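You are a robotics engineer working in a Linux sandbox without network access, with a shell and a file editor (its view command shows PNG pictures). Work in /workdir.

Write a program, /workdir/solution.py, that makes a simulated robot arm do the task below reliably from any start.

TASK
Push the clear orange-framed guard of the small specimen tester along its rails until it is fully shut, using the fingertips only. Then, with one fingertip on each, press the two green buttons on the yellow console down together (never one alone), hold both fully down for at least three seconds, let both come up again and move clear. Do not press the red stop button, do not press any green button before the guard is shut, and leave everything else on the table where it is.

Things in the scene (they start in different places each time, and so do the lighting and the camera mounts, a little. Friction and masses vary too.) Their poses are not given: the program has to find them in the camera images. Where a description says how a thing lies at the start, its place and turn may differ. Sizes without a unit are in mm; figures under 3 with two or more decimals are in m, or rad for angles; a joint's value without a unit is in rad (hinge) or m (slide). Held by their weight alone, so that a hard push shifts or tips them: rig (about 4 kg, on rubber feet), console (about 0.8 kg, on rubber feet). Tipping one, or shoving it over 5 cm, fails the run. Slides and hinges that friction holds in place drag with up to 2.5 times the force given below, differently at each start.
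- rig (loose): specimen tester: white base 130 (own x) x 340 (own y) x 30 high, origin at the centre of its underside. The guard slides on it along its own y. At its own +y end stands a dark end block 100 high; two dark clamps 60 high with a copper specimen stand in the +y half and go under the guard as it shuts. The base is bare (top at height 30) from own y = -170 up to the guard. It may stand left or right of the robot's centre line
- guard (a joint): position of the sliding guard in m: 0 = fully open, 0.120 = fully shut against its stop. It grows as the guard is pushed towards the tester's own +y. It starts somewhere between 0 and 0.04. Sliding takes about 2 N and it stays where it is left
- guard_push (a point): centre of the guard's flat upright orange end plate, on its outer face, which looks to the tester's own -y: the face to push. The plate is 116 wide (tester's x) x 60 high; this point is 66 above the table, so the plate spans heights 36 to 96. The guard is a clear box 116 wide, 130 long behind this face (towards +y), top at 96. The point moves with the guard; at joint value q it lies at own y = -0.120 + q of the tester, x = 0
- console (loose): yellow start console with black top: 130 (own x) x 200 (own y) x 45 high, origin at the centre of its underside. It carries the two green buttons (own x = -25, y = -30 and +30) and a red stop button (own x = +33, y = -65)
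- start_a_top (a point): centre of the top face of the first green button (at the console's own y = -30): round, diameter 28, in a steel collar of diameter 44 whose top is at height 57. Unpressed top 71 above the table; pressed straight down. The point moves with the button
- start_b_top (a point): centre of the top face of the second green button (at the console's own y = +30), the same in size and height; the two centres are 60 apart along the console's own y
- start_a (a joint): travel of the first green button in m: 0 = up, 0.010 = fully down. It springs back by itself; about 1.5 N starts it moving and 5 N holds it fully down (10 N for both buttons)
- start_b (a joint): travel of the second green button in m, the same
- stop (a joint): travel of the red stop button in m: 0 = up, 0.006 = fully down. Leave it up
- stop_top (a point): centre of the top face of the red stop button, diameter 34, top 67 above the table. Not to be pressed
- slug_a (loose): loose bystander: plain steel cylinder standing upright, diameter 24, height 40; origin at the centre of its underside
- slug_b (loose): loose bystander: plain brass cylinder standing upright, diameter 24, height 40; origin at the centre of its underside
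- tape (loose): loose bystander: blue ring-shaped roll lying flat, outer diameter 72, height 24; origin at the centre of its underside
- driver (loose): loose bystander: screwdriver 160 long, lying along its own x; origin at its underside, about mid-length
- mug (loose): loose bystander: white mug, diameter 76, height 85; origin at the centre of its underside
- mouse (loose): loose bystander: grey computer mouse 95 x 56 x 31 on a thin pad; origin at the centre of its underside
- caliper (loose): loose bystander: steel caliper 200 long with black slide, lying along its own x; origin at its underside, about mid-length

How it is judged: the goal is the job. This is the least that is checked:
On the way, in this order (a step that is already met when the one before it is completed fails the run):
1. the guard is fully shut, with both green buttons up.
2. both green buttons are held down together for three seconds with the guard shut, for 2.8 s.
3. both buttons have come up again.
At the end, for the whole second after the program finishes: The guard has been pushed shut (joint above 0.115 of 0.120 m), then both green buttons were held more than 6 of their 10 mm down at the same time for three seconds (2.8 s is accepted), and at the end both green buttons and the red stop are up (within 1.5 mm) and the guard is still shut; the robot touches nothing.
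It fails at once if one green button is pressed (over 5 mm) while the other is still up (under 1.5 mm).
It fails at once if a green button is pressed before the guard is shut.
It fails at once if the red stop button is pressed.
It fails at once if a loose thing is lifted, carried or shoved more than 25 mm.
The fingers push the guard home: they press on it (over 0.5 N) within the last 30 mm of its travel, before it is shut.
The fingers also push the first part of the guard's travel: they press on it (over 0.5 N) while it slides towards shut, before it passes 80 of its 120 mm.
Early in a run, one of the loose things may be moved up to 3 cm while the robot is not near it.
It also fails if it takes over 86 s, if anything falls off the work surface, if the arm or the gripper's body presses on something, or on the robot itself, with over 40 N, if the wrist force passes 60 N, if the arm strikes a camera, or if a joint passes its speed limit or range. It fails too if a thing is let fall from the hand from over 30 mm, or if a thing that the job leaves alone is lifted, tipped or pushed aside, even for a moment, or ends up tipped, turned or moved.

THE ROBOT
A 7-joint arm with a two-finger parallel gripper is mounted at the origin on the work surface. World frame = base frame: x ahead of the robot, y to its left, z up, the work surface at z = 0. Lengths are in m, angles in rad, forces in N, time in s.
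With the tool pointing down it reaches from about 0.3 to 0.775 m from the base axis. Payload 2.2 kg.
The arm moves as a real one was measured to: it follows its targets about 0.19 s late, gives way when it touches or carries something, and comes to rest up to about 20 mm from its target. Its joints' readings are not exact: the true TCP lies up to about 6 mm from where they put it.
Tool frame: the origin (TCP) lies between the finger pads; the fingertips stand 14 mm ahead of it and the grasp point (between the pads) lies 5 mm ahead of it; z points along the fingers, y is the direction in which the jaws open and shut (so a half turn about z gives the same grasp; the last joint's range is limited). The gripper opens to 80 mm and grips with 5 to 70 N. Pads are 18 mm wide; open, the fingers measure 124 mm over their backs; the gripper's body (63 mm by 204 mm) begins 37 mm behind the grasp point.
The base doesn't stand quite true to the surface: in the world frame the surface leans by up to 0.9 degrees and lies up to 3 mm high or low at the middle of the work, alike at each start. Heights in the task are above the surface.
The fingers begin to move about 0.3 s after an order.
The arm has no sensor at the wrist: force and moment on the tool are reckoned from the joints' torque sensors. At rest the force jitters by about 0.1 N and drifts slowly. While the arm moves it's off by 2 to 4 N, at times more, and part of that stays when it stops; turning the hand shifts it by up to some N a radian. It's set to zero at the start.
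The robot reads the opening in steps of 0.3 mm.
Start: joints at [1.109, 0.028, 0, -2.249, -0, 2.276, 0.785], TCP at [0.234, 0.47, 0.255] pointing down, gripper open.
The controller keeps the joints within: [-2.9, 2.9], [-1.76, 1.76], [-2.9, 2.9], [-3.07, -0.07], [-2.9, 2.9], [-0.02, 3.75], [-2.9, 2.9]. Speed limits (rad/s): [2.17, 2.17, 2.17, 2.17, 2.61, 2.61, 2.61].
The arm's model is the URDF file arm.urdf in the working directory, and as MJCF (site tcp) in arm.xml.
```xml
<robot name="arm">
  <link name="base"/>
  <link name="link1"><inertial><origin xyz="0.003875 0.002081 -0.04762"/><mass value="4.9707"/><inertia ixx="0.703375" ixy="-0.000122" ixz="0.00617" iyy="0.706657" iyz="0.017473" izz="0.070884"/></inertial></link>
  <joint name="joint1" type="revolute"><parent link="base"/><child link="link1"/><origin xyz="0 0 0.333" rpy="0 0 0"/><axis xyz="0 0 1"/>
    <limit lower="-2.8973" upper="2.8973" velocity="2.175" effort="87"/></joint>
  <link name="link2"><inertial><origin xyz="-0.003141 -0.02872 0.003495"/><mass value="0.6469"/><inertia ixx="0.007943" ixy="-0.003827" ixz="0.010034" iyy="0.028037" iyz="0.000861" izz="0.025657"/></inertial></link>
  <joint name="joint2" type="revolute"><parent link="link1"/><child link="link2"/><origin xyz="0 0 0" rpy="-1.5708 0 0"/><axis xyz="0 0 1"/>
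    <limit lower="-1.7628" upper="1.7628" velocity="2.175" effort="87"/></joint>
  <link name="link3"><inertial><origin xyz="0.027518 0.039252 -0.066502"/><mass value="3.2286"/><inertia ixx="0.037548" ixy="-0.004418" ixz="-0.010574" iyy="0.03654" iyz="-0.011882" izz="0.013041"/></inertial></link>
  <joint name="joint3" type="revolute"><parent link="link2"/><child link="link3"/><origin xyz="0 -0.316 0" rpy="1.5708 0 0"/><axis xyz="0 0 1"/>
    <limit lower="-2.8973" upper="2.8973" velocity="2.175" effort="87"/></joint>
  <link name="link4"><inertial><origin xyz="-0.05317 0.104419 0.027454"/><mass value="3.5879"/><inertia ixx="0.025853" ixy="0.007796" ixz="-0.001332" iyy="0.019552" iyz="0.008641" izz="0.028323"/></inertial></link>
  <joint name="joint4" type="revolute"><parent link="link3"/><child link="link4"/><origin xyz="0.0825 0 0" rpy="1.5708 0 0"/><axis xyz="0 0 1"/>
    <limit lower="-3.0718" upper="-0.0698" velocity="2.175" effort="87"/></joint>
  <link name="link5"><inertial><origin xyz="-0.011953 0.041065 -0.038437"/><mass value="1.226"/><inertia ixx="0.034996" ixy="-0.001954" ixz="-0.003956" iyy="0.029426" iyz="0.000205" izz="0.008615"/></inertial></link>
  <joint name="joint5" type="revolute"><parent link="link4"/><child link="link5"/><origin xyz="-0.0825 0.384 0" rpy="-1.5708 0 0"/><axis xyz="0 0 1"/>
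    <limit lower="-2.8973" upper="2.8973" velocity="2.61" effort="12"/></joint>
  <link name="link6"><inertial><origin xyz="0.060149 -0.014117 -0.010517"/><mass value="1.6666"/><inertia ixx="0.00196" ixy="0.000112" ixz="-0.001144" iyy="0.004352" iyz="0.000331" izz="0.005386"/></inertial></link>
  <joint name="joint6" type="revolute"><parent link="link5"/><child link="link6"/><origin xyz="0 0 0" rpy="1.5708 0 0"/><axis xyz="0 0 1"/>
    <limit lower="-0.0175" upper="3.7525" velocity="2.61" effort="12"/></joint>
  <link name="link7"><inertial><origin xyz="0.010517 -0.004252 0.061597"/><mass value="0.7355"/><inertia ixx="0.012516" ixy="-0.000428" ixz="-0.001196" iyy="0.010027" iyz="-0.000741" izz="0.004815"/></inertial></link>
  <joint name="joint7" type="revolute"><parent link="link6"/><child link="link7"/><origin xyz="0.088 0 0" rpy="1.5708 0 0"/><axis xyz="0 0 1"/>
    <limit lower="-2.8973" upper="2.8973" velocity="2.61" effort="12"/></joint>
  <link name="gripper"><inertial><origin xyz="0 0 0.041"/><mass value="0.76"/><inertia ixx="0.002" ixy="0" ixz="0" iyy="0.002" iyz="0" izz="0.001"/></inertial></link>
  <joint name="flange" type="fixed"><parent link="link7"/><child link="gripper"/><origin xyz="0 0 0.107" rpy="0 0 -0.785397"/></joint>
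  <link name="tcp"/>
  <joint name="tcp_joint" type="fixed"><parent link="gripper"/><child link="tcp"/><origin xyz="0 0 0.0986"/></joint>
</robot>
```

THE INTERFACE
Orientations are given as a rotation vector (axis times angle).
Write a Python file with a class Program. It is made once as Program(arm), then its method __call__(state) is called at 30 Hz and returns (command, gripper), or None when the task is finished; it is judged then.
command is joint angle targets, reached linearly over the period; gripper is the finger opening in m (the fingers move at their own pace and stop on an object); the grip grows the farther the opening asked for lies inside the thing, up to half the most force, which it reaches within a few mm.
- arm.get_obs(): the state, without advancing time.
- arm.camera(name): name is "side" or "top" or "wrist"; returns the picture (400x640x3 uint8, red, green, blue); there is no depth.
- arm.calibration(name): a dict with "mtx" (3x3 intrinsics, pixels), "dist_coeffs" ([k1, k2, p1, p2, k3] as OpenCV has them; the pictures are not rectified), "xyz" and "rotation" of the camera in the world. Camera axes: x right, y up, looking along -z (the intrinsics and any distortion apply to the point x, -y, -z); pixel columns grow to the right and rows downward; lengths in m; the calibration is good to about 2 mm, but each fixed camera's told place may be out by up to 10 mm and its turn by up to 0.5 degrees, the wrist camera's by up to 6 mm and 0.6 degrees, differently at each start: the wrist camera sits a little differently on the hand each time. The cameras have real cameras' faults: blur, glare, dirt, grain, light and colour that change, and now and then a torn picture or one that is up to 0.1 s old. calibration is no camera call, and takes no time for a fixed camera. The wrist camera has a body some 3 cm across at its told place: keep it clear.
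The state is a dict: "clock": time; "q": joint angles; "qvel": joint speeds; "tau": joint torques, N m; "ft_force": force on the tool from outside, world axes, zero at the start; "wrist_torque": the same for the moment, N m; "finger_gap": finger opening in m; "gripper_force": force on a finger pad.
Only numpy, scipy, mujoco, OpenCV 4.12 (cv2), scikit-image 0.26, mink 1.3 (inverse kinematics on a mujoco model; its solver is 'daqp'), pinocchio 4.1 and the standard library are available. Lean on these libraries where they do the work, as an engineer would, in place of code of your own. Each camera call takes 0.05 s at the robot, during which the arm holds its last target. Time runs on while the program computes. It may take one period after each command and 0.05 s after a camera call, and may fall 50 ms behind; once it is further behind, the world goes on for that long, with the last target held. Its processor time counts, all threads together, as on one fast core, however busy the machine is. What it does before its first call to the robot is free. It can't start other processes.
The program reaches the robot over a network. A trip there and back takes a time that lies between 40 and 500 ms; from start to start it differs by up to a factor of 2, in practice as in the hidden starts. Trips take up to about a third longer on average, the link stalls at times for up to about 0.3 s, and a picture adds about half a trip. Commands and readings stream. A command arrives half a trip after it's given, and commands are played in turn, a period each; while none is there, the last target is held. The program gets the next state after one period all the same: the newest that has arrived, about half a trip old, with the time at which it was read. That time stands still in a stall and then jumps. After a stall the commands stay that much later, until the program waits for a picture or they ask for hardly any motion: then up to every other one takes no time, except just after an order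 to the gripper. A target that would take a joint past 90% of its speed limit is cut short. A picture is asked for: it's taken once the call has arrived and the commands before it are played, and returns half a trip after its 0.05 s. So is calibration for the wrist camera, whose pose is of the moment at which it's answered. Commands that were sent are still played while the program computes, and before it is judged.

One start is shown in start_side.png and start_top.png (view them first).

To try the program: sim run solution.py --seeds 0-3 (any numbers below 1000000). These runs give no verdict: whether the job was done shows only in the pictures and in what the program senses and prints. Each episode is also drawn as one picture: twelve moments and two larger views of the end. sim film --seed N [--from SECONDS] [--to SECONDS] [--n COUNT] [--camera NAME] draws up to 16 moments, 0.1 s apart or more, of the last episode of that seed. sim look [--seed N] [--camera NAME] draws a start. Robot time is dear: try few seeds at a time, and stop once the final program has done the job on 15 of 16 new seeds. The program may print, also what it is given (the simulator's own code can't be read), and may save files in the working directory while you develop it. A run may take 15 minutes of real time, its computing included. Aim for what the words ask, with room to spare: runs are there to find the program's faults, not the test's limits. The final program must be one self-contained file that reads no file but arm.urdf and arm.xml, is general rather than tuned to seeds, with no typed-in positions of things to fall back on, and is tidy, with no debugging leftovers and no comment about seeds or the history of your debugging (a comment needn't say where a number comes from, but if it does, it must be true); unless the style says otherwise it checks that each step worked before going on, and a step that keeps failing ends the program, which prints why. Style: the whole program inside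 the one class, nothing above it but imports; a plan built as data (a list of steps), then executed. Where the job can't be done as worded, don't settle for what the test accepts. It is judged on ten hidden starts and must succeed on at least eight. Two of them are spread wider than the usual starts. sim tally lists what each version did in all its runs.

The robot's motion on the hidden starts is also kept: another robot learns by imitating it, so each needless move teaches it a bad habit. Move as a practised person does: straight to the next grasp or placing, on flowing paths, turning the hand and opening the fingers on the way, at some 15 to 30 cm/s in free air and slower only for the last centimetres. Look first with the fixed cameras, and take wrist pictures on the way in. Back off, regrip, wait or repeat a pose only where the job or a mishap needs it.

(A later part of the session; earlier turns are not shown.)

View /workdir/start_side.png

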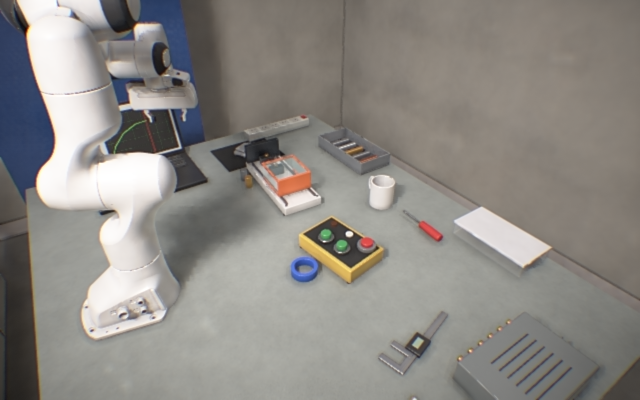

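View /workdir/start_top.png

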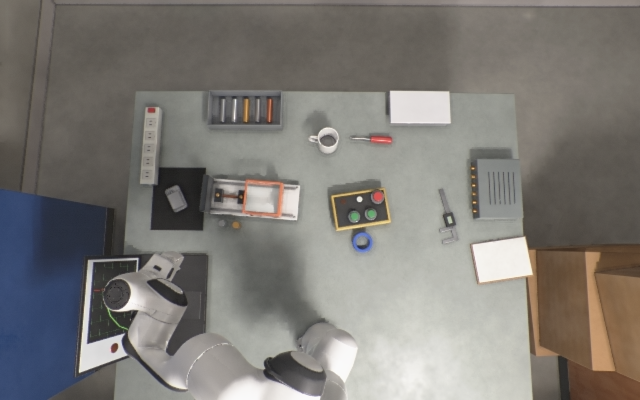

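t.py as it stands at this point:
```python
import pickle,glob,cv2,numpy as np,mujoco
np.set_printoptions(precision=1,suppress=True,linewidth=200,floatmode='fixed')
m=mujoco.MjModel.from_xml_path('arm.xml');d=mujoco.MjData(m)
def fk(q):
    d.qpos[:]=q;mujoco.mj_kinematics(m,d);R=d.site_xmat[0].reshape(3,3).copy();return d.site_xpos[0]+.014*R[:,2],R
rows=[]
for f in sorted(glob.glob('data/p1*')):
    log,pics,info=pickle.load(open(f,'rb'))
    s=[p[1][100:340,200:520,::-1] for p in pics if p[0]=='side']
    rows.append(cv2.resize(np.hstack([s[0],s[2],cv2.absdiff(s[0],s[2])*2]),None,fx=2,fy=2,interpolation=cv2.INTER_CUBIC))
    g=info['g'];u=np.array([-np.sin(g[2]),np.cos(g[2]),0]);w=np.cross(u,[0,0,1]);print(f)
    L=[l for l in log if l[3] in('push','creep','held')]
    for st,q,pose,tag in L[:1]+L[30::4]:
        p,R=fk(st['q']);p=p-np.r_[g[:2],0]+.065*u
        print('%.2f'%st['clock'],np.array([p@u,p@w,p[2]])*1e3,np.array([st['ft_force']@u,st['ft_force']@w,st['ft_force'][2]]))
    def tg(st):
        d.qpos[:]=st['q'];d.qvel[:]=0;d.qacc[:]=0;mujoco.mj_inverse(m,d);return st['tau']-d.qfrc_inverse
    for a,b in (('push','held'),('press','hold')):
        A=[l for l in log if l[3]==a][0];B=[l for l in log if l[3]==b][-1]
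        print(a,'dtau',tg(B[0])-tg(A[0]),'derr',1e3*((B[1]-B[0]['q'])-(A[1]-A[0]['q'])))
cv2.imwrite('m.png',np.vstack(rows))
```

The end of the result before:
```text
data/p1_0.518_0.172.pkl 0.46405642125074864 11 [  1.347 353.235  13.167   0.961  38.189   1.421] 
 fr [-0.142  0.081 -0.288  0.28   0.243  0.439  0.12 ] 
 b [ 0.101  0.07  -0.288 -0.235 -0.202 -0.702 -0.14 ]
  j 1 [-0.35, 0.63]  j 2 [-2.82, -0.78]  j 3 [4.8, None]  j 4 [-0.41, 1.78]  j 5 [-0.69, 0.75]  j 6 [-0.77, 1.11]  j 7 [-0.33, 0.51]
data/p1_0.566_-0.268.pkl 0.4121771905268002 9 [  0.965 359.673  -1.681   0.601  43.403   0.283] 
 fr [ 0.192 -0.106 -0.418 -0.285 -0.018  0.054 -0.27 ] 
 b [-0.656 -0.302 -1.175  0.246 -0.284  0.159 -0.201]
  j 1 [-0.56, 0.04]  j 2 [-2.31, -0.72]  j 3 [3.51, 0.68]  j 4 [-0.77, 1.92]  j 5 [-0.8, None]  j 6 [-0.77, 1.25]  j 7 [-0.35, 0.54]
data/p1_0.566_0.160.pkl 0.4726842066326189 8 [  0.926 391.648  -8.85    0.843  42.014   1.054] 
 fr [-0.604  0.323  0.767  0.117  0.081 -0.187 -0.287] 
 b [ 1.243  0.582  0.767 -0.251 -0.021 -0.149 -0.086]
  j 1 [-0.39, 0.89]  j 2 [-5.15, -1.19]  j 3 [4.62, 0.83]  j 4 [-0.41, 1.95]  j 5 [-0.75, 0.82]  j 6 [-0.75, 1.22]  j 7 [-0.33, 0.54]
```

```bash
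cd /workdir; cat > t.py <<'E'
import pickle,glob,cv2,numpy as np
from scipy.spatial.transform import Rotation as R
def proj(c,P):
    Rc=R.from_rotvec(c['rotation']).as_matrix()@np.diag([1,-1,-1.])
    p=(P-c['xyz'])@Rc
    return cv2.projectPoints(p.reshape(-1,1,3),np.zeros(3),np.zeros(3),c['mtx'],c['dist_coeffs'])[0].reshape(P.shape[:-1]+(2,))
rows=[]
for f in sorted(glob.glob('data/p1*')):
    log,pics,info=pickle.load(open(f,'rb'));g=info['g']
    u=np.array([-np.sin(g[2]),np.cos(g[2]),0]);w=np.cross(u,[0,0,1])
    a,b=np.meshgrid(np.arange(-.12,.26,.0005)[:760],np.arange(-.08,.08,.0005)[:320])
    r=[]
    for k,z in ((0,.06),(0,.098),(3,.096),(7,.096),(7,.06)):
        _,im,c,*_=pics[k]
        P=np.r_[g[:2],z]+a[...,None]*u+b[...,None]*w
        v=cv2.remap(im,proj(c,P).astype('f4'),None,cv2.INTER_CUBIC)[...,::-1].copy()
        r.append(v)
    rows.append(np.vstack(r))
cv2.imwrite('m.png',np.hstack(rows[:2]))
E
python t.py; for s in $(seq 100 123); do sim look --seed $s --camera top >/dev/null; done; ls pics | wc -l
```

View /workdir/m.png

```text
33
```

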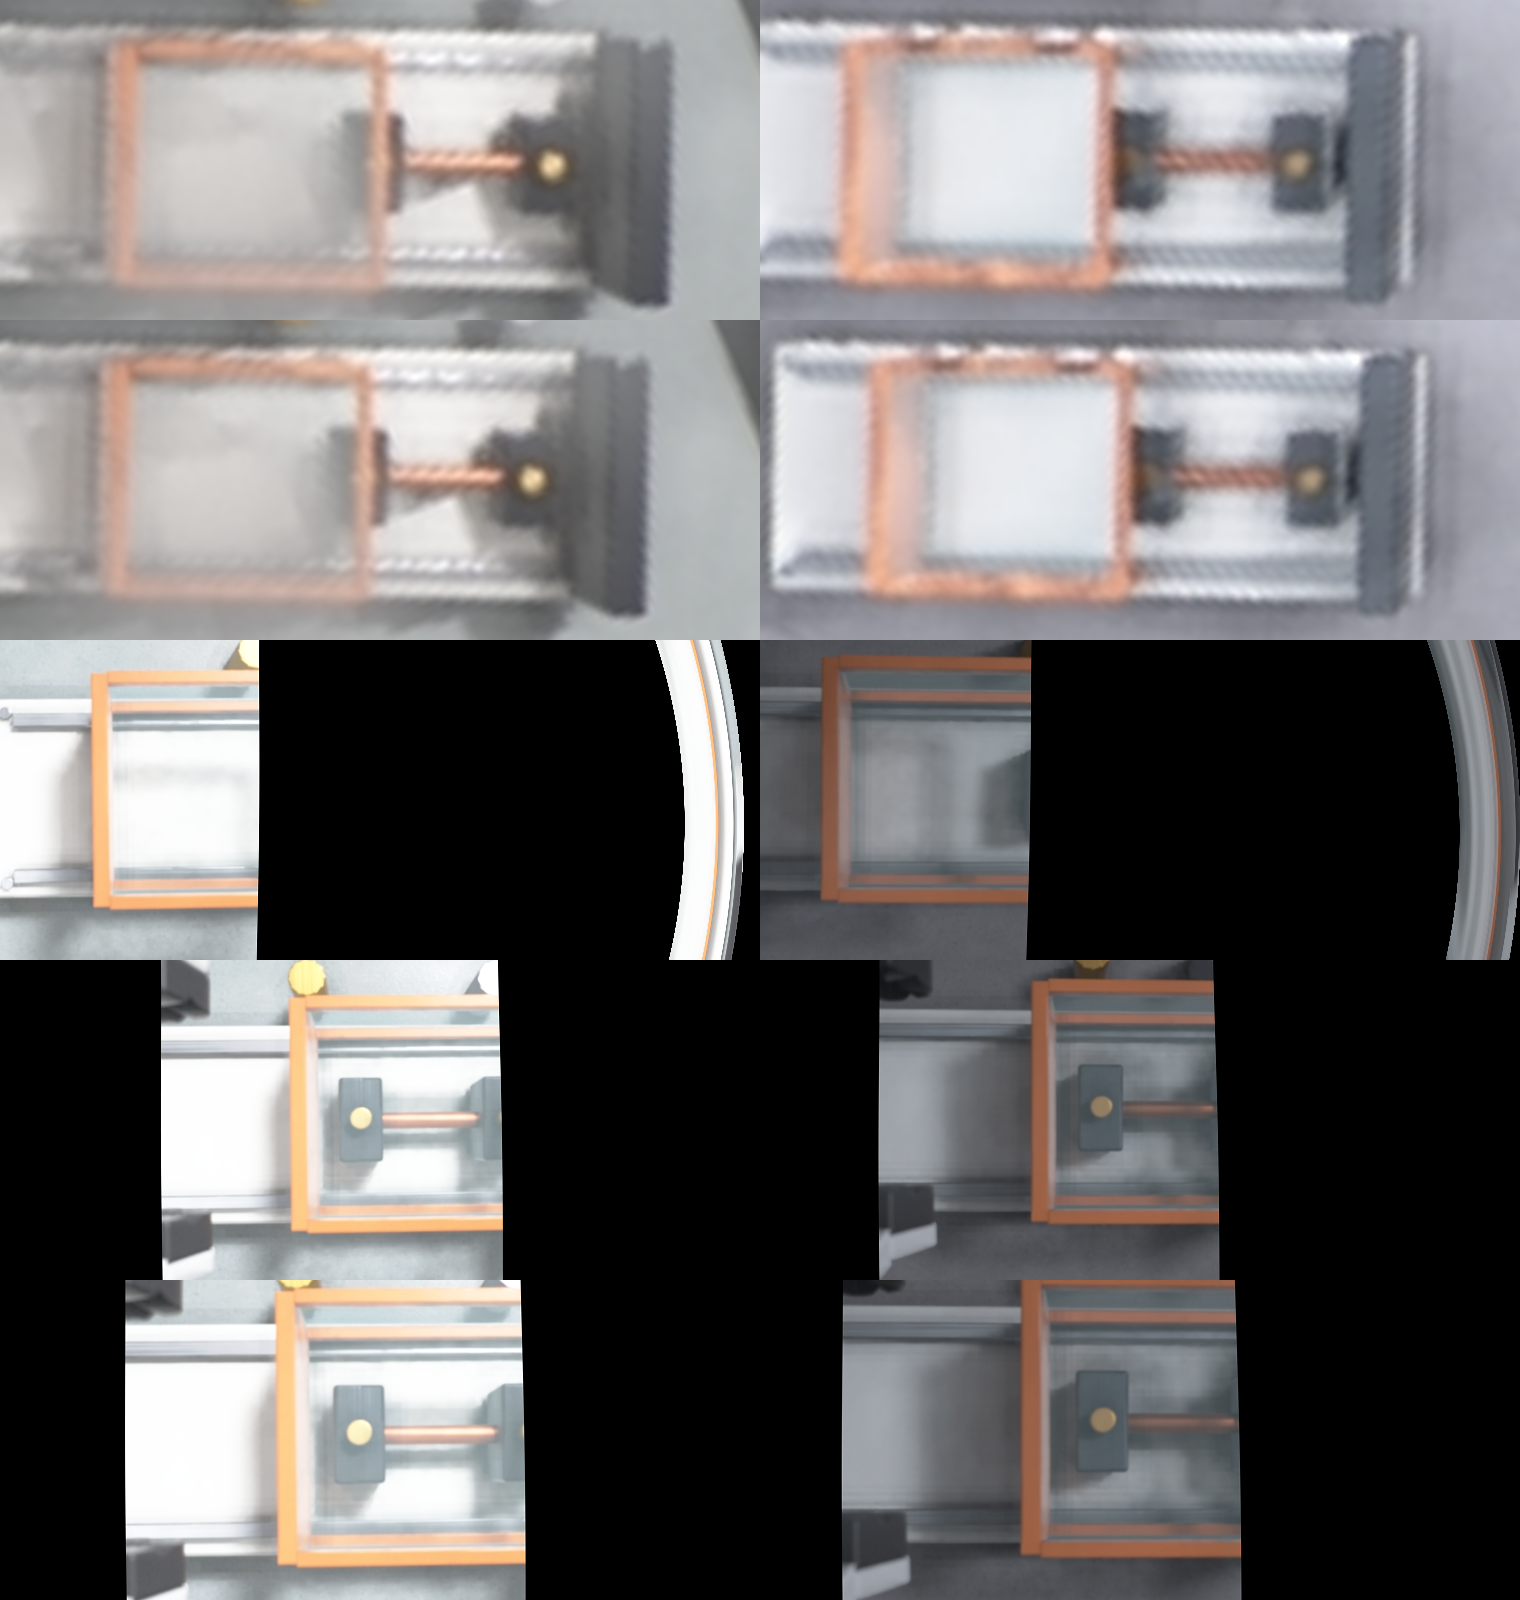

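```bash
cd /workdir; cat > solution.py <<'E'
from collections import deque

import cv2
import mink
import mujoco
import numpy as np
from scipy.interpolate import BPoly
from scipy.ndimage import uniform_filter1d
from scipy.spatial.transform import Rotation


class Program:
    """Shut the tester's guard, then hold down both green buttons.

    A hand pose is (x, y, z, yaw, tilt, lean) of the point between the fingertips. Yaw is the
    heading of the tool's x axis, tilt swings the fingertips that way, lean rolls the hand about it.
    A thing's place is (x, y, yaw) of its own frame: for the guard that of its push face's centre,
    for the console that of the point between the green buttons.
    """

    PERIOD = 1 / 30
    TRIES = 3

    # The things (m).
    GUARD_TOP = 0.096
    GUARD_WIDTH = 0.118
    GUARD_LENGTH = 0.130
    GUARD_TRAVEL = 0.120
    BUTTON_TOP = 0.071
    BUTTON_DOWN = 0.061
    BUTTON_COLLAR = 0.057
    BUTTON_RADIUS = 0.014
    BUTTON_SPACING = 0.060

    # The hand (m, rad).
    TIP_AHEAD = 0.014
    TIP_HALF_WIDTH = 0.009
    PUSH_HEIGHT = 0.073
    PUSH_TILT = 0.25
    PRESS_GAP = 0.047

    # The arm's springs and dry friction, as estimated from its response (N m, rad, N, m).
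    JOINT_STIFFNESS = np.array([40.0, 30.0, 50.0, 25.0, 35.0, 25.0, 10.0])
    TOOL_STIFFNESS = np.array([400.0, 400.0, 400.0, 15.0, 15.0, 15.0])
    JOINT_FRICTION = np.array([0.4, 0.7, 0.5, 1.0, 0.65, 0.85, 0.38])

    # Motion (m/s, m/s^2, rad/s) and pressing (N, s).
    TRAVEL_SPEED = 0.28
    NEAR_SPEED = 0.16
    PUSH_SPEED = 0.10
    PRESS_SPEED = 0.035
    CREEP_SPEED = 0.018
    ACCELERATION = 0.6
    JOINT_SPEED = 1.3
    PUSH_LIMIT = 13.0
    PRESS_FORCE = 19.0
    DOWN_FORCE = 14.0
    HOLD_TIME = 3.2

    class StepFailed(Exception):
        """A step's check did not pass; the message says why."""

    def __init__(self, arm):
        self.arm = arm
        self.model = mujoco.MjModel.from_xml_path("arm.xml")
        self.sensed = mink.Configuration(self.model)
        self.solver = mink.Configuration(self.model)
        self.tool_task = mink.FrameTask("tcp", "site", position_cost=1.0, orientation_cost=1.0)
        self.elbow_task = mink.PostureTask(self.model, cost=0.02 * np.eye(7)[2])

        self.state = None
        self.reference = None          # joint angles at which the arm should be
        self.command = None            # joint targets that get it there
        self.trim = np.zeros(7)        # standing error of the joints
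        self.heading = np.zeros(7)     # way in which each joint last moved, -1 to 1
        self.load = np.zeros(3)        # force that the fingertips are to exert
        self.gap = 0.08
        self.way_out = []              # legs that free the fingers from what they touch

        self.mount = None              # wrist camera's calibration in the tool frame
        self.guard = None
        self.guard_to_go = None
        self.guard_pushed = False
        self.buttons = None
        self.idle_force = None
        self.failures = {}

        # Each step: its name, its action, and the step to resume from if its check fails.
        self.plan = [
            ("survey the table", self.survey, "survey the table"),
            ("sight the guard", self.sight_guard, "sight the guard"),
            ("shut the guard", self.shut_guard, "sight the guard"),
            ("sight the buttons", self.sight_buttons, "sight the buttons"),
            ("press the buttons", self.press_buttons, "sight the buttons"),
            ("hold the buttons", self.hold_buttons, "sight the buttons"),
            ("move clear", self.move_clear, "move clear"),
        ]
        self.commands = self.execute()

    def __call__(self, state):
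        self.state = state
        return next(self.commands, None)

    def execute(self):
        """Run the plan, yielding one (joint targets, gap) per period."""
        names = [name for name, _, _ in self.plan]
        self.reference = self.command = np.array(self.state["q"])
        index = 0
        while index < len(self.plan):
            name, action, resume = self.plan[index]
            try:
                yield from action()
                index += 1
            except self.StepFailed as reason:
                self.failures[name] = self.failures.get(name, 0) + 1
                if self.failures[name] == self.TRIES:
                    print(f"Giving up, cannot {name}: {reason}")
                    yield from self.travel([])
                    return
                print(f"Could not {name}: {reason}; trying again")
                index = names.index(resume)
        print("Done: guard shut, both buttons held and released")

    # ---------------------------------------------------------------- steps

    def survey(self):
        """Find the guard and the buttons from above, to within a couple of centimetres."""
        if self.mount is None:
            wrist = self.camera_model("wrist")
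            origin, axes = self.tool_frame(self.state["q"])
            self.mount = dict(wrist, xyz=axes.T @ (wrist["xyz"] - origin), axes=axes.T @ wrist["axes"])
        camera = self.camera_model("top")
        picture = self.balanced(self.arm.camera("top"))
        self.guard, self.guard_to_go = self.find_tester(picture, camera)
        self.buttons = self.find_console(picture, camera)
        yield self.drive(self.reference)

    def sight_guard(self):
        """Come in over the guard, fingers shut, and place it exactly with the wrist camera."""
        self.gap = 0.0
        height = 0.21 + 0.05 * self.failures.get("sight the guard", 0)
        yield from self.travel_to(self.push_pose(0.015, height))
        picture, camera = yield from self.look()
        self.guard = self.place_guard(picture, camera, self.guard)
        if self.guard_pushed:
            self.guard_to_go, _ = self.measure_opening(picture, camera, self.guard, -0.004, 0.130)

    def shut_guard(self):
        """Swing down behind the end plate and push until the guard stands against its stop."""
        touch = -self.TIP_HALF_WIDTH
        shut = touch + self.guard_to_go
        forward = self.own_axes(self.guard)[:, 1]
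        pose = self.push_pose
        legs = [
            ([pose(-0.055, 0.16), pose(-0.06, self.PUSH_HEIGHT), pose(touch - 0.012)], self.NEAR_SPEED),
            ([pose(max(shut - 0.008, touch - 0.010))], self.PUSH_SPEED),
            ([pose(shut + 0.045)], self.CREEP_SPEED),
        ]
        idle_force = self.state["ft_force"]
        recent, sliding = deque(), []
        stopped = False
        for command in self.travel(legs):
            yield command
            tips = self.tips()
            along = (tips - np.append(self.guard[:2], 0.0)) @ forward
            force = (idle_force - self.state["ft_force"]) @ forward
            if force > self.PUSH_LIMIT and tips[2] < self.GUARD_TOP:
                stopped = True
                break
            if tips[2] > self.GUARD_TOP or along < touch - 0.010:
                continue
            advance = self.recent_change(recent, along)
            if advance > 0.0015:
                sliding.append(force)
            elif advance < 0.0005 and sliding and force > np.median(sliding[-20:]) + 2.5:
                stopped = True
                break

        self.guard[:2] += max(along - touch, 0.0) * forward[:2]
        self.guard_pushed = True
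        self.way_out = [([pose(touch - 0.03), pose(touch - 0.03, 0.125)], self.NEAR_SPEED)]
        if not stopped:
            raise self.StepFailed("the fingers met no stop")
        if along < shut - 0.012:
            raise self.StepFailed(f"it stopped {1000 * (shut - along):.0f} mm short")

    def sight_buttons(self):
        """Come in over the buttons, fingers spread to match, and place them exactly."""
        self.gap = self.PRESS_GAP
        height = 0.165 + 0.05 * self.failures.get("sight the buttons", 0)
        yield from self.travel_to(self.press_pose(height))
        picture, camera = yield from self.look()
        self.buttons = self.place_buttons(picture, camera, self.buttons)
        if abs(self.state["finger_gap"] - self.PRESS_GAP) > 0.004:
            raise self.StepFailed("the fingers are not spread to match them")

    def press_buttons(self):
        """Come down level on both buttons and lean on them until they are at the bottom."""
        pose = self.press_pose
        legs = [
            ([pose(0.135), pose(0.115), pose(self.BUTTON_TOP + 0.016)], self.NEAR_SPEED),
            ([pose(self.BUTTON_DOWN)], self.PRESS_SPEED),
        ]
        self.idle_force = self.state["ft_force"]
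        yield from self.travel(legs, stop=False)
        self.way_out = [([pose(self.BUTTON_TOP + 0.012)], self.PUSH_SPEED), ([pose(0.12)], self.NEAR_SPEED)]
        for share in np.linspace(0.0, 0.9, 16)[1:]:
            self.load[2] = -share * self.PRESS_FORCE
            yield self.drive(self.reference)

        recent = deque()
        for _ in range(round(3.0 / self.PERIOD)):
            resting = abs(self.recent_change(recent, self.tips()[2])) < 0.0005
            if resting and self.press_force() > self.DOWN_FORCE:
                break
            yield self.keep_pressing(adjust=resting)
        else:
            raise self.StepFailed("the fingers met no resistance")
        offset = self.tips() - pose(self.BUTTON_DOWN)[:3]
        if np.abs(offset).max() > 0.010:
            raise self.StepFailed(f"the fingers rest {np.round(1000 * offset)} mm from their place")

    def hold_buttons(self):
        """Keep both buttons down for the required time."""
        start = self.state["clock"]
        while self.state["clock"] - start < self.HOLD_TIME:
            yield self.keep_pressing()
            if self.press_force() < self.DOWN_FORCE - 3.0:
                raise self.StepFailed("the pressure was lost")

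    def move_clear(self):
        """Let the buttons up together and lift the hand off the console."""
        yield from self.travel([([self.press_pose(0.17)], self.NEAR_SPEED)])
        for _ in range(round(1.5 / self.PERIOD)):
            if self.tips()[2] > 0.13 and self.press_force() < 7.0:
                return
            yield self.drive(self.reference)
        raise self.StepFailed("the fingers are still near the buttons")

    def push_pose(self, along, height=PUSH_HEIGHT):
        """Pose `along` the rails from the guard's face, fingertips leading.

        Near the edge of the reach the hand leans towards the base, which brings the wrist in.
        """
        axes = self.own_axes(self.guard)
        x, y = self.guard[:2] + along * axes[:2, 1]
        lean = np.clip(3.0 * (np.linalg.norm(self.guard[:2]) - 0.66), 0.0, 0.2)
        outward = np.sign(self.guard[:2] @ axes[:2, 0])
        return np.array([x, y, height, self.guard[2] + np.pi / 2, self.PUSH_TILT, -outward * lean])

    def press_pose(self, height):
        """Upright pose with one fingertip over each green button."""
        x, y, yaw = self.buttons
        return np.array([x, y, height, yaw, 0.0, 0.0])

    def press_force(self):
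        return (self.state["ft_force"] - self.idle_force)[2]

    def keep_pressing(self, adjust=True):
        """One period of leaning on the buttons, easing the load towards the wanted force."""
        if adjust:
            shortfall = self.PRESS_FORCE - self.press_force()
            self.load[2] = np.clip(self.load[2] - 0.8 * self.PERIOD * shortfall, -28.0, 0.0)
        return self.drive(self.reference)

    def recent_change(self, recent, value, span=0.2):
        """Note `value` in `recent`; return its change over the last `span` s (nan until then)."""
        now = self.state["clock"]
        recent.append((now, value))
        while len(recent) > 1 and now - recent[1][0] >= span:
            recent.popleft()
        return value - recent[0][1] if now - recent[0][0] >= span else np.nan

    # ---------------------------------------------------------------- motion

    def tool_frame(self, q):
        """Origin and axes of the tool at joint angles q."""
        self.sensed.update(q)
        frame = self.sensed.get_transform_frame_to_world("tcp", "site")
        return frame.translation(), frame.rotation().as_matrix()

    def hand_pose(self, q):
        origin, axes = self.tool_frame(q)
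        yaw, pitch, lean = Rotation.from_matrix(axes @ np.diag([1.0, -1.0, -1.0])).as_euler("ZYX")
        yaw = (yaw + 0.75 * np.pi) % (2 * np.pi) - 0.75 * np.pi
        return np.array([*(origin + self.TIP_AHEAD * axes[:, 2]), yaw, -pitch, lean])

    def tips(self):
        return self.hand_pose(self.state["q"])[:3]

    def joint_path(self, poses):
        """Joint angles along closely spaced hand poses, starting from the reference."""
        self.solver.update(self.reference)
        self.elbow_task.set_target(self.reference)
        turns = Rotation.from_euler("ZYX", poses[:, 3:] * [1, -1, 1] + [0, 0, np.pi]).as_matrix()
        path = []
        for pose, axes in zip(poses, turns):
            origin = pose[:3] - self.TIP_AHEAD * axes[:, 2]
            self.tool_task.set_target(mink.SE3.from_rotation_and_translation(mink.SO3.from_matrix(axes), origin))
            for _ in range(2):
                step = mink.solve_ik(self.solver, [self.tool_task, self.elbow_task], 1.0, "daqp", damping=1e-5)
                self.solver.integrate_inplace(step, 1.0)
            if np.linalg.norm(self.tool_task.compute_error(self.solver)) > 0.01:
                raise self.StepFailed(f"{np.round(pose[:3], 2)} is out of reach")
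            path.append(self.solver.q)
        return np.array(path)

    def travel(self, legs, stop=True):
        """Take any pending way out, then follow `legs`, in one flowing motion.

        A leg is (control poses of a Bezier curve from the previous leg's end, speed limit).
        """
        poses, limits = [self.hand_pose(self.reference)], []
        for controls, speed in self.way_out + legs:
            controls = np.array([poses[-1], *controls])
            extent = np.linalg.norm(np.diff(controls[:, :3], axis=0), axis=1).sum()
            count = int(np.clip(extent / 0.006, 6, 36))
            poses.extend(BPoly(controls[:, None], [0, 1])(np.linspace(0, 1, count + 1)[1:]))
            limits.extend([speed] * count)
        if not limits:
            return
        poses = np.array(poses)
        joints = np.vstack([self.reference, self.joint_path(poses[1:])])
        self.way_out = []

        lengths = np.linalg.norm(np.diff(poses[:, :3], axis=0), axis=1) + 1e-6
        turns = np.abs(np.diff(joints, axis=0)).max(axis=1) + 1e-9
        limits = np.minimum(limits, self.JOINT_SPEED * lengths / turns)
        speeds = np.concatenate([[0.0], np.minimum(limits[:-1], limits[1:]), [0.0 if stop else limits[-1]]])
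        distance = np.concatenate([[0.0], np.cumsum(lengths)])
        apart = np.abs(distance[:, None] - distance)
        speeds = np.sqrt((speeds ** 2 + 2 * self.ACCELERATION * apart).min(axis=1))
        times = np.concatenate([[0.0], np.cumsum(2 * lengths / (speeds[:-1] + speeds[1:]))])

        ticks = np.arange(-1, times[-1] / self.PERIOD + 3) * self.PERIOD
        samples = np.column_stack([np.interp(ticks, times, angles) for angles in joints.T])
        for q in uniform_filter1d(samples, 5, axis=0, mode="nearest"):
            self.load *= 0.8
            yield self.drive(q)

    def travel_to(self, goal):
        """Cross the table to `goal`, above everything that stands on it."""
        start = self.way_out[-1][0][-1] if self.way_out else self.hand_pose(self.reference)
        controls = [goal]
        if self.way_out:
            rise = np.array([0.0, 0.0, 1.0, 0.0, 0.0, 0.0])
            controls = [start + 0.07 * rise, goal + 0.02 * rise, goal]
        yield from self.travel([(controls, self.TRAVEL_SPEED)])

    def drive(self, q):
        """The command that holds the arm at q against its friction while it exerts the load."""
        self.heading = np.clip(self.heading + (q - self.reference) / 0.002, -1.0, 1.0)
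        self.reference = q
        self.tool_frame(q)
        jacobian = np.zeros((6, 7))
        mujoco.mj_jacSite(self.model, self.sensed.data, jacobian[:3], jacobian[3:], self.model.site("tcp").id)
        stiffness = np.diag(self.JOINT_STIFFNESS) + jacobian.T @ np.diag(self.TOOL_STIFFNESS) @ jacobian
        torque = self.JOINT_FRICTION * self.heading + jacobian[:3].T @ self.load
        self.command = q + self.trim + np.linalg.solve(stiffness, torque)
        return self.command, self.gap

    def look(self):
        """Take a wrist picture as the arm comes to rest, and take up its standing error."""
        for _ in range(5):
            yield self.drive(self.reference)
        for _ in range(self.TRIES):
            picture = self.arm.camera("wrist")
            self.state = self.arm.get_obs()
            if np.abs(self.state["qvel"]).max() < 0.06:
                break
        q = np.array(self.state["q"])
        self.trim += self.reference - q
        self.reference = q
        origin, axes = self.tool_frame(q)
        camera = dict(self.mount, xyz=origin + axes @ self.mount["xyz"], axes=axes @ self.mount["axes"])
        return self.balanced(picture), camera

    # ---------------------------------------------------------------- vision

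    def camera_model(self, name):
        """A camera's calibration, with its axes as OpenCV has them."""
        told = self.arm.calibration(name)
        axes = Rotation.from_rotvec(told["rotation"]).as_matrix() @ np.diag([1.0, -1.0, -1.0])
        return dict(mtx=np.array(told["mtx"]), dist=np.array(told["dist_coeffs"]), xyz=np.array(told["xyz"]), axes=axes)

    @staticmethod
    def own_axes(place):
        return Rotation.from_euler("z", place[2]).as_matrix()

    @staticmethod
    def balanced(picture):
        """The picture as floats, with the light's tint taken out: most of the scene is grey."""
        sample = picture[::4, ::4].reshape(-1, 3) + 1.0
        tint = np.median(sample / sample.mean(axis=1, keepdims=True), axis=0)
        return picture.astype(np.float32) / tint.astype(np.float32)

    @staticmethod
    def colour_map(view, lowest, highest):
        """How clearly each pixel has a hue in the given range of degrees, 0 to 1."""
        hue, saturation, value = cv2.split(cv2.cvtColor(view, cv2.COLOR_RGB2HSV))
        in_range = np.clip(np.minimum(hue - lowest, highest - hue) / 6.0, 0.0, 1.0)
        return in_range * np.clip((saturation * value / (value + 30.0) - 0.05) / 0.2, 0.0, 1.0)

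    def plan_view(self, picture, camera, place, height, half_size, cell):
        """The picture redrawn on a level plane about `place`: columns along its x, rows along its y."""
        half = np.round(np.array(half_size) / cell).astype(int)
        corner = np.array([*place[:2], height]) - self.own_axes(place)[:, :2] @ (half * cell)
        to_camera = camera["axes"].T @ np.column_stack([cell * self.own_axes(place)[:, :2], corner - camera["xyz"]])
        maps = cv2.initUndistortRectifyMap(camera["mtx"], camera["dist"], np.linalg.inv(to_camera), np.eye(3),
                                           tuple(2 * half + 1), cv2.CV_32FC1)
        return cv2.remap(picture, *maps, cv2.INTER_LINEAR)

    def match(self, evidence, place, cell, pattern, half_size, turns):
        """Best fit of pattern(x, y), turned by one of `turns`, to a plan view about `place`.

        The pattern is positive where evidence is expected and negative where none is. Returns
        its place, and the difference between the mean evidence in the two parts.
        """
        half = round(half_size / cell)
        x, y = np.meshgrid(*[np.arange(-half, half + 1, dtype=np.float32) * cell] * 2)
        best = (-np.inf, None, None)
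        for turn in turns:
            cos, sin = np.float32(np.cos(turn)), np.float32(np.sin(turn))
            weights = pattern(cos * x + sin * y, cos * y - sin * x)
            inside, outside = np.maximum(weights, 0), np.maximum(-weights, 0)
            template = (inside / inside.sum() - outside / outside.sum()).astype(np.float32)
            _, score, _, at = cv2.minMaxLoc(cv2.matchTemplate(evidence, template, cv2.TM_CCORR))
            if score > best[0]:
                best = (score, at, turn)
        score, at, turn = best
        shift = (np.array(at) + half - np.array(evidence.shape[::-1]) // 2) * cell
        return np.array([*(place[:2] + self.own_axes(place)[:2, :2] @ shift), place[2] + turn]), score

    def frame_pattern(self, x, y):
        """The guard's orange top frame about its centre, and a band of no orange round it."""
        beyond = np.maximum(np.abs(x) - self.GUARD_WIDTH / 2, np.abs(y) - self.GUARD_LENGTH / 2)
        return np.clip(1.5 - np.abs(beyond + 0.003) / 0.003, 0, 1) - np.clip(1.5 - np.abs(beyond - 0.005) / 0.004, 0, 1)

    def button_pattern(self, x, y):
        """The two green buttons about their midpoint, and a ring of no green round each."""
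        beyond = np.hypot(x, np.abs(y) - self.BUTTON_SPACING / 2) - self.BUTTON_RADIUS
        return np.clip(-beyond / 0.003, -1, 1) * (beyond < 0.012)

    def search(self, picture, camera, height, hues, pattern, half_size):
        """Rough place of a pattern anywhere in front of the robot; its yaw is known to a half turn."""
        middle, cell = np.array([0.55, 0.0, 0.0]), 0.005
        view = self.plan_view(picture, camera, middle, height, (0.33, 0.60), cell)
        turns = np.radians(np.arange(-90, 90, 6))
        return self.match(self.colour_map(view, *hues), middle, cell, pattern, half_size, turns)[0]

    def find_tester(self, picture, camera):
        """The guard's place and its remaining travel; the clamps tell which way it shuts."""
        rough = self.search(picture, camera, self.GUARD_TOP, self.ORANGE, self.frame_pattern, 0.095)
        faces = [self.face_of(rough + [0.0, 0.0, quarter * np.pi / 2]) for quarter in range(4)]
        face = max(faces, key=lambda face: self.measure_opening(picture, camera, face, 0.070, 0.130)[1])
        face[2] = (face[2] + 1.25 * np.pi) % (2 * np.pi) - 1.25 * np.pi
        face = self.place_guard(picture, camera, face, margin=0.02)
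        to_go, likeness = self.measure_opening(picture, camera, face, 0.074, 0.126)
        if likeness < 0.3:
            raise self.StepFailed("the tester's clamps are not seen")
        return face, to_go

    def find_console(self, picture, camera):
        """The buttons' place, with the yaw that turns the wrist least."""
        place = self.search(picture, camera, self.BUTTON_TOP, self.GREEN, self.button_pattern, 0.06)
        bearing = np.arctan2(place[1], place[0])
        place[2] = bearing + (place[2] - bearing + np.pi / 2) % np.pi - np.pi / 2
        return self.place_buttons(picture, camera, place, margin=0.02)

    ORANGE = (2.0, 42.0)
    GREEN = (90.0, 175.0)

    def face_of(self, centre, sign=-1):
        """The place of the guard's face from that of its centre (or, with sign 1, the reverse)."""
        return centre + sign * self.GUARD_LENGTH / 2 * self.own_axes(centre)[:, 1]

    def place_guard(self, picture, camera, face, margin=0.06):
        """The guard's place, given one that is right to within `margin`."""
        centre, cell, half_size = self.face_of(face, 1), 0.0015, 0.09
        view = self.plan_view(picture, camera, centre, self.GUARD_TOP, [half_size + margin] * 2, cell)
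        centre, score = self.match(self.colour_map(view, *self.ORANGE), centre, cell, self.frame_pattern,
                                   half_size, np.radians(np.arange(-9, 10, 1.0)))
        if score < 0.2:
            raise self.StepFailed("the orange frame is not seen")
        return self.face_of(centre)

    def place_buttons(self, picture, camera, place, margin=0.06):
        """The buttons' place, given one that is right to within `margin`."""
        cell, half_size = 0.001, 0.056
        height = (self.BUTTON_TOP + self.BUTTON_COLLAR) / 2
        view = self.plan_view(picture, camera, place, height, [half_size + margin] * 2, cell)
        place, score = self.match(self.colour_map(view, *self.GREEN), place, cell, self.button_pattern,
                                  half_size, np.radians(np.arange(-15, 16, 1.5)))
        if score < 0.55:
            raise self.StepFailed("two green buttons are not seen")
        return place

    def measure_opening(self, picture, camera, face, least, most):
        """The guard's remaining travel, from how far ahead of its face the far clamp stands.

        The template is that dark clamp with its brass knob, and the light base and specimen
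        before it. Returns the travel and the template's correlation with the picture.
        """
        cell, clamp_y, clamp_top = 0.001, 0.118, 0.060
        x, y = np.meshgrid(np.arange(-32, 33) * cell, np.arange(-36, 13) * cell)
        dark = (np.abs(x) < 0.024) & (y > -0.012) & (np.hypot(x, y) > 0.006)
        template = cv2.GaussianBlur((~dark).astype(np.float32), (0, 0), 2.0)
        centre = face + ((least + most) / 2 + clamp_y + y.mean()) * self.own_axes(face)[:, 1]
        view = self.plan_view(picture, camera, centre, clamp_top, (0.040, (most - least) / 2 + 0.024), cell)
        _, likeness, _, at = cv2.minMaxLoc(cv2.matchTemplate(view[..., 0].copy(), template, cv2.TM_CCOEFF_NORMED))
        return least + at[1] * cell, likeness
E
cat > vis.py <<'E'
import pickle,glob,cv2,numpy as np,time,re
from solution import Program
np.set_printoptions(precision=3,suppress=True,linewidth=200)
class A:
    def calibration(s,n): return s.c
a=A();P=Program(a)
om=P.match
sc=[]
def mm(*k):
    r=om(*k);sc.append(round(r[1],2));return r
P.match=mm
items=[]
for f in sorted(glob.glob('data/p1*')):
    log,pics,info=pickle.load(open(f,'rb'));items.append((f,pics[0][1],pics[0][2],pics))
for f in sorted(glob.glob('data/p0*')):
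    D=pickle.load(open(f,'rb'));items.append((f,*D['top'],None))
nom=dict(items[0][2],xyz=np.array([.352,.049,1.375]),rotation=np.array([.085,-.11,-1.567]))
for f in sorted(glob.glob('pics/look_*')): items.append((f,cv2.imread(f)[...,::-1].copy(),nom,None))
T=[]
for f,im,c,pics in items:
    a.c=c;cam=P.camera_model('top');t=time.process_time();p=P.balanced(im);sc.clear()
    try:
        g,tg=P.find_tester(p,cam);b=P.find_console(p,cam);t=time.process_time()-t
    except Exception as e: print(f,e,sc);continue
    lk=[round(P.measure_opening(p,cam,P.face_of(P.face_of(g,1)+[0,0,k*np.pi/2]),.07,.13)[1],2) for k in range(4)]
    print(f[-14:],g,'r %.3f'%np.hypot(*g[:2]),round(tg,3),b,sc,lk,round(t,2))
    v=P.plan_view(im,cam,g+.08*P.own_axes(g)[:,1],.096,(.08,.19),.001)[...,::-1].copy()
    cv2.rectangle(v,(21,110),(139,240),(255,0,0),1)
    v2=P.plan_view(im,cam,g+(tg+.118)*P.own_axes(g)[:,1],.06,(.08,.04),.001)[...,::-1].copy();cv2.circle(v2,(80,40),7,(255,0,0))
    v3=P.plan_view(im,cam,b,.064,(.08,.05),.001)[...,::-1].copy();[cv2.circle(v3,(80,y),14,(0,0,255)) for y in(20,80)]
    T.append(np.vstack([v,v2,v3]))
    if pics:
        for k in (3,7,8,9):
            a.c=pics[k][2];cw=P.camera_model('w');pw=P.balanced(pics[k][1]);sc.clear();t=time.process_time()
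            if k==3: print('   ',P.place_guard(pw,cw,g),sc,time.process_time()-t)
            elif k==7: g2=P.place_guard(pw,cw,g+.1*P.own_axes(g)[:,1]);print('   ',g2,sc,P.measure_opening(pw,cw,g2,-.004,.13))
            else: print('   ',P.place_buttons(pw,cw,b),sc,time.process_time()-t)
while len(T)%13:T.append(T[0]*0)
cv2.imwrite('m.png',np.vstack([np.hstack(T[i:i+13]) for i in range(0,len(T),13)]))
E
python vis.py
```

View /workdir/m.png

```text
.518_0.172.pkl [ 0.492  0.112 -0.401] r 0.505 0.085 [ 0.486 -0.161  0.079] [0.46, 0.54, 0.9, 0.91] [0.82, 0.27, 0.71, -0.08] 0.07
    [ 0.486  0.105 -0.384] [0.53] 0.026287769999999933
    [ 0.524  0.196 -0.384] [0.63] (0.065, 1.0)
    [ 0.474 -0.167  0.079] [0.75] 0.010288909999999873
Traceback (most recent call last):
  File "/workdir/vis.py", line 37, in <module>
    else: print('   ',P.place_buttons(pw,cw,b),sc,time.process_time()-t)
                      ~~~~~~~~~~~~~~~^^^^^^^^^
  File "/workdir/solution.py", line 495, in place_buttons
    raise self.StepFailed("two green buttons are not seen")
solution.Program.StepFailed: two green buttons are not seen
```

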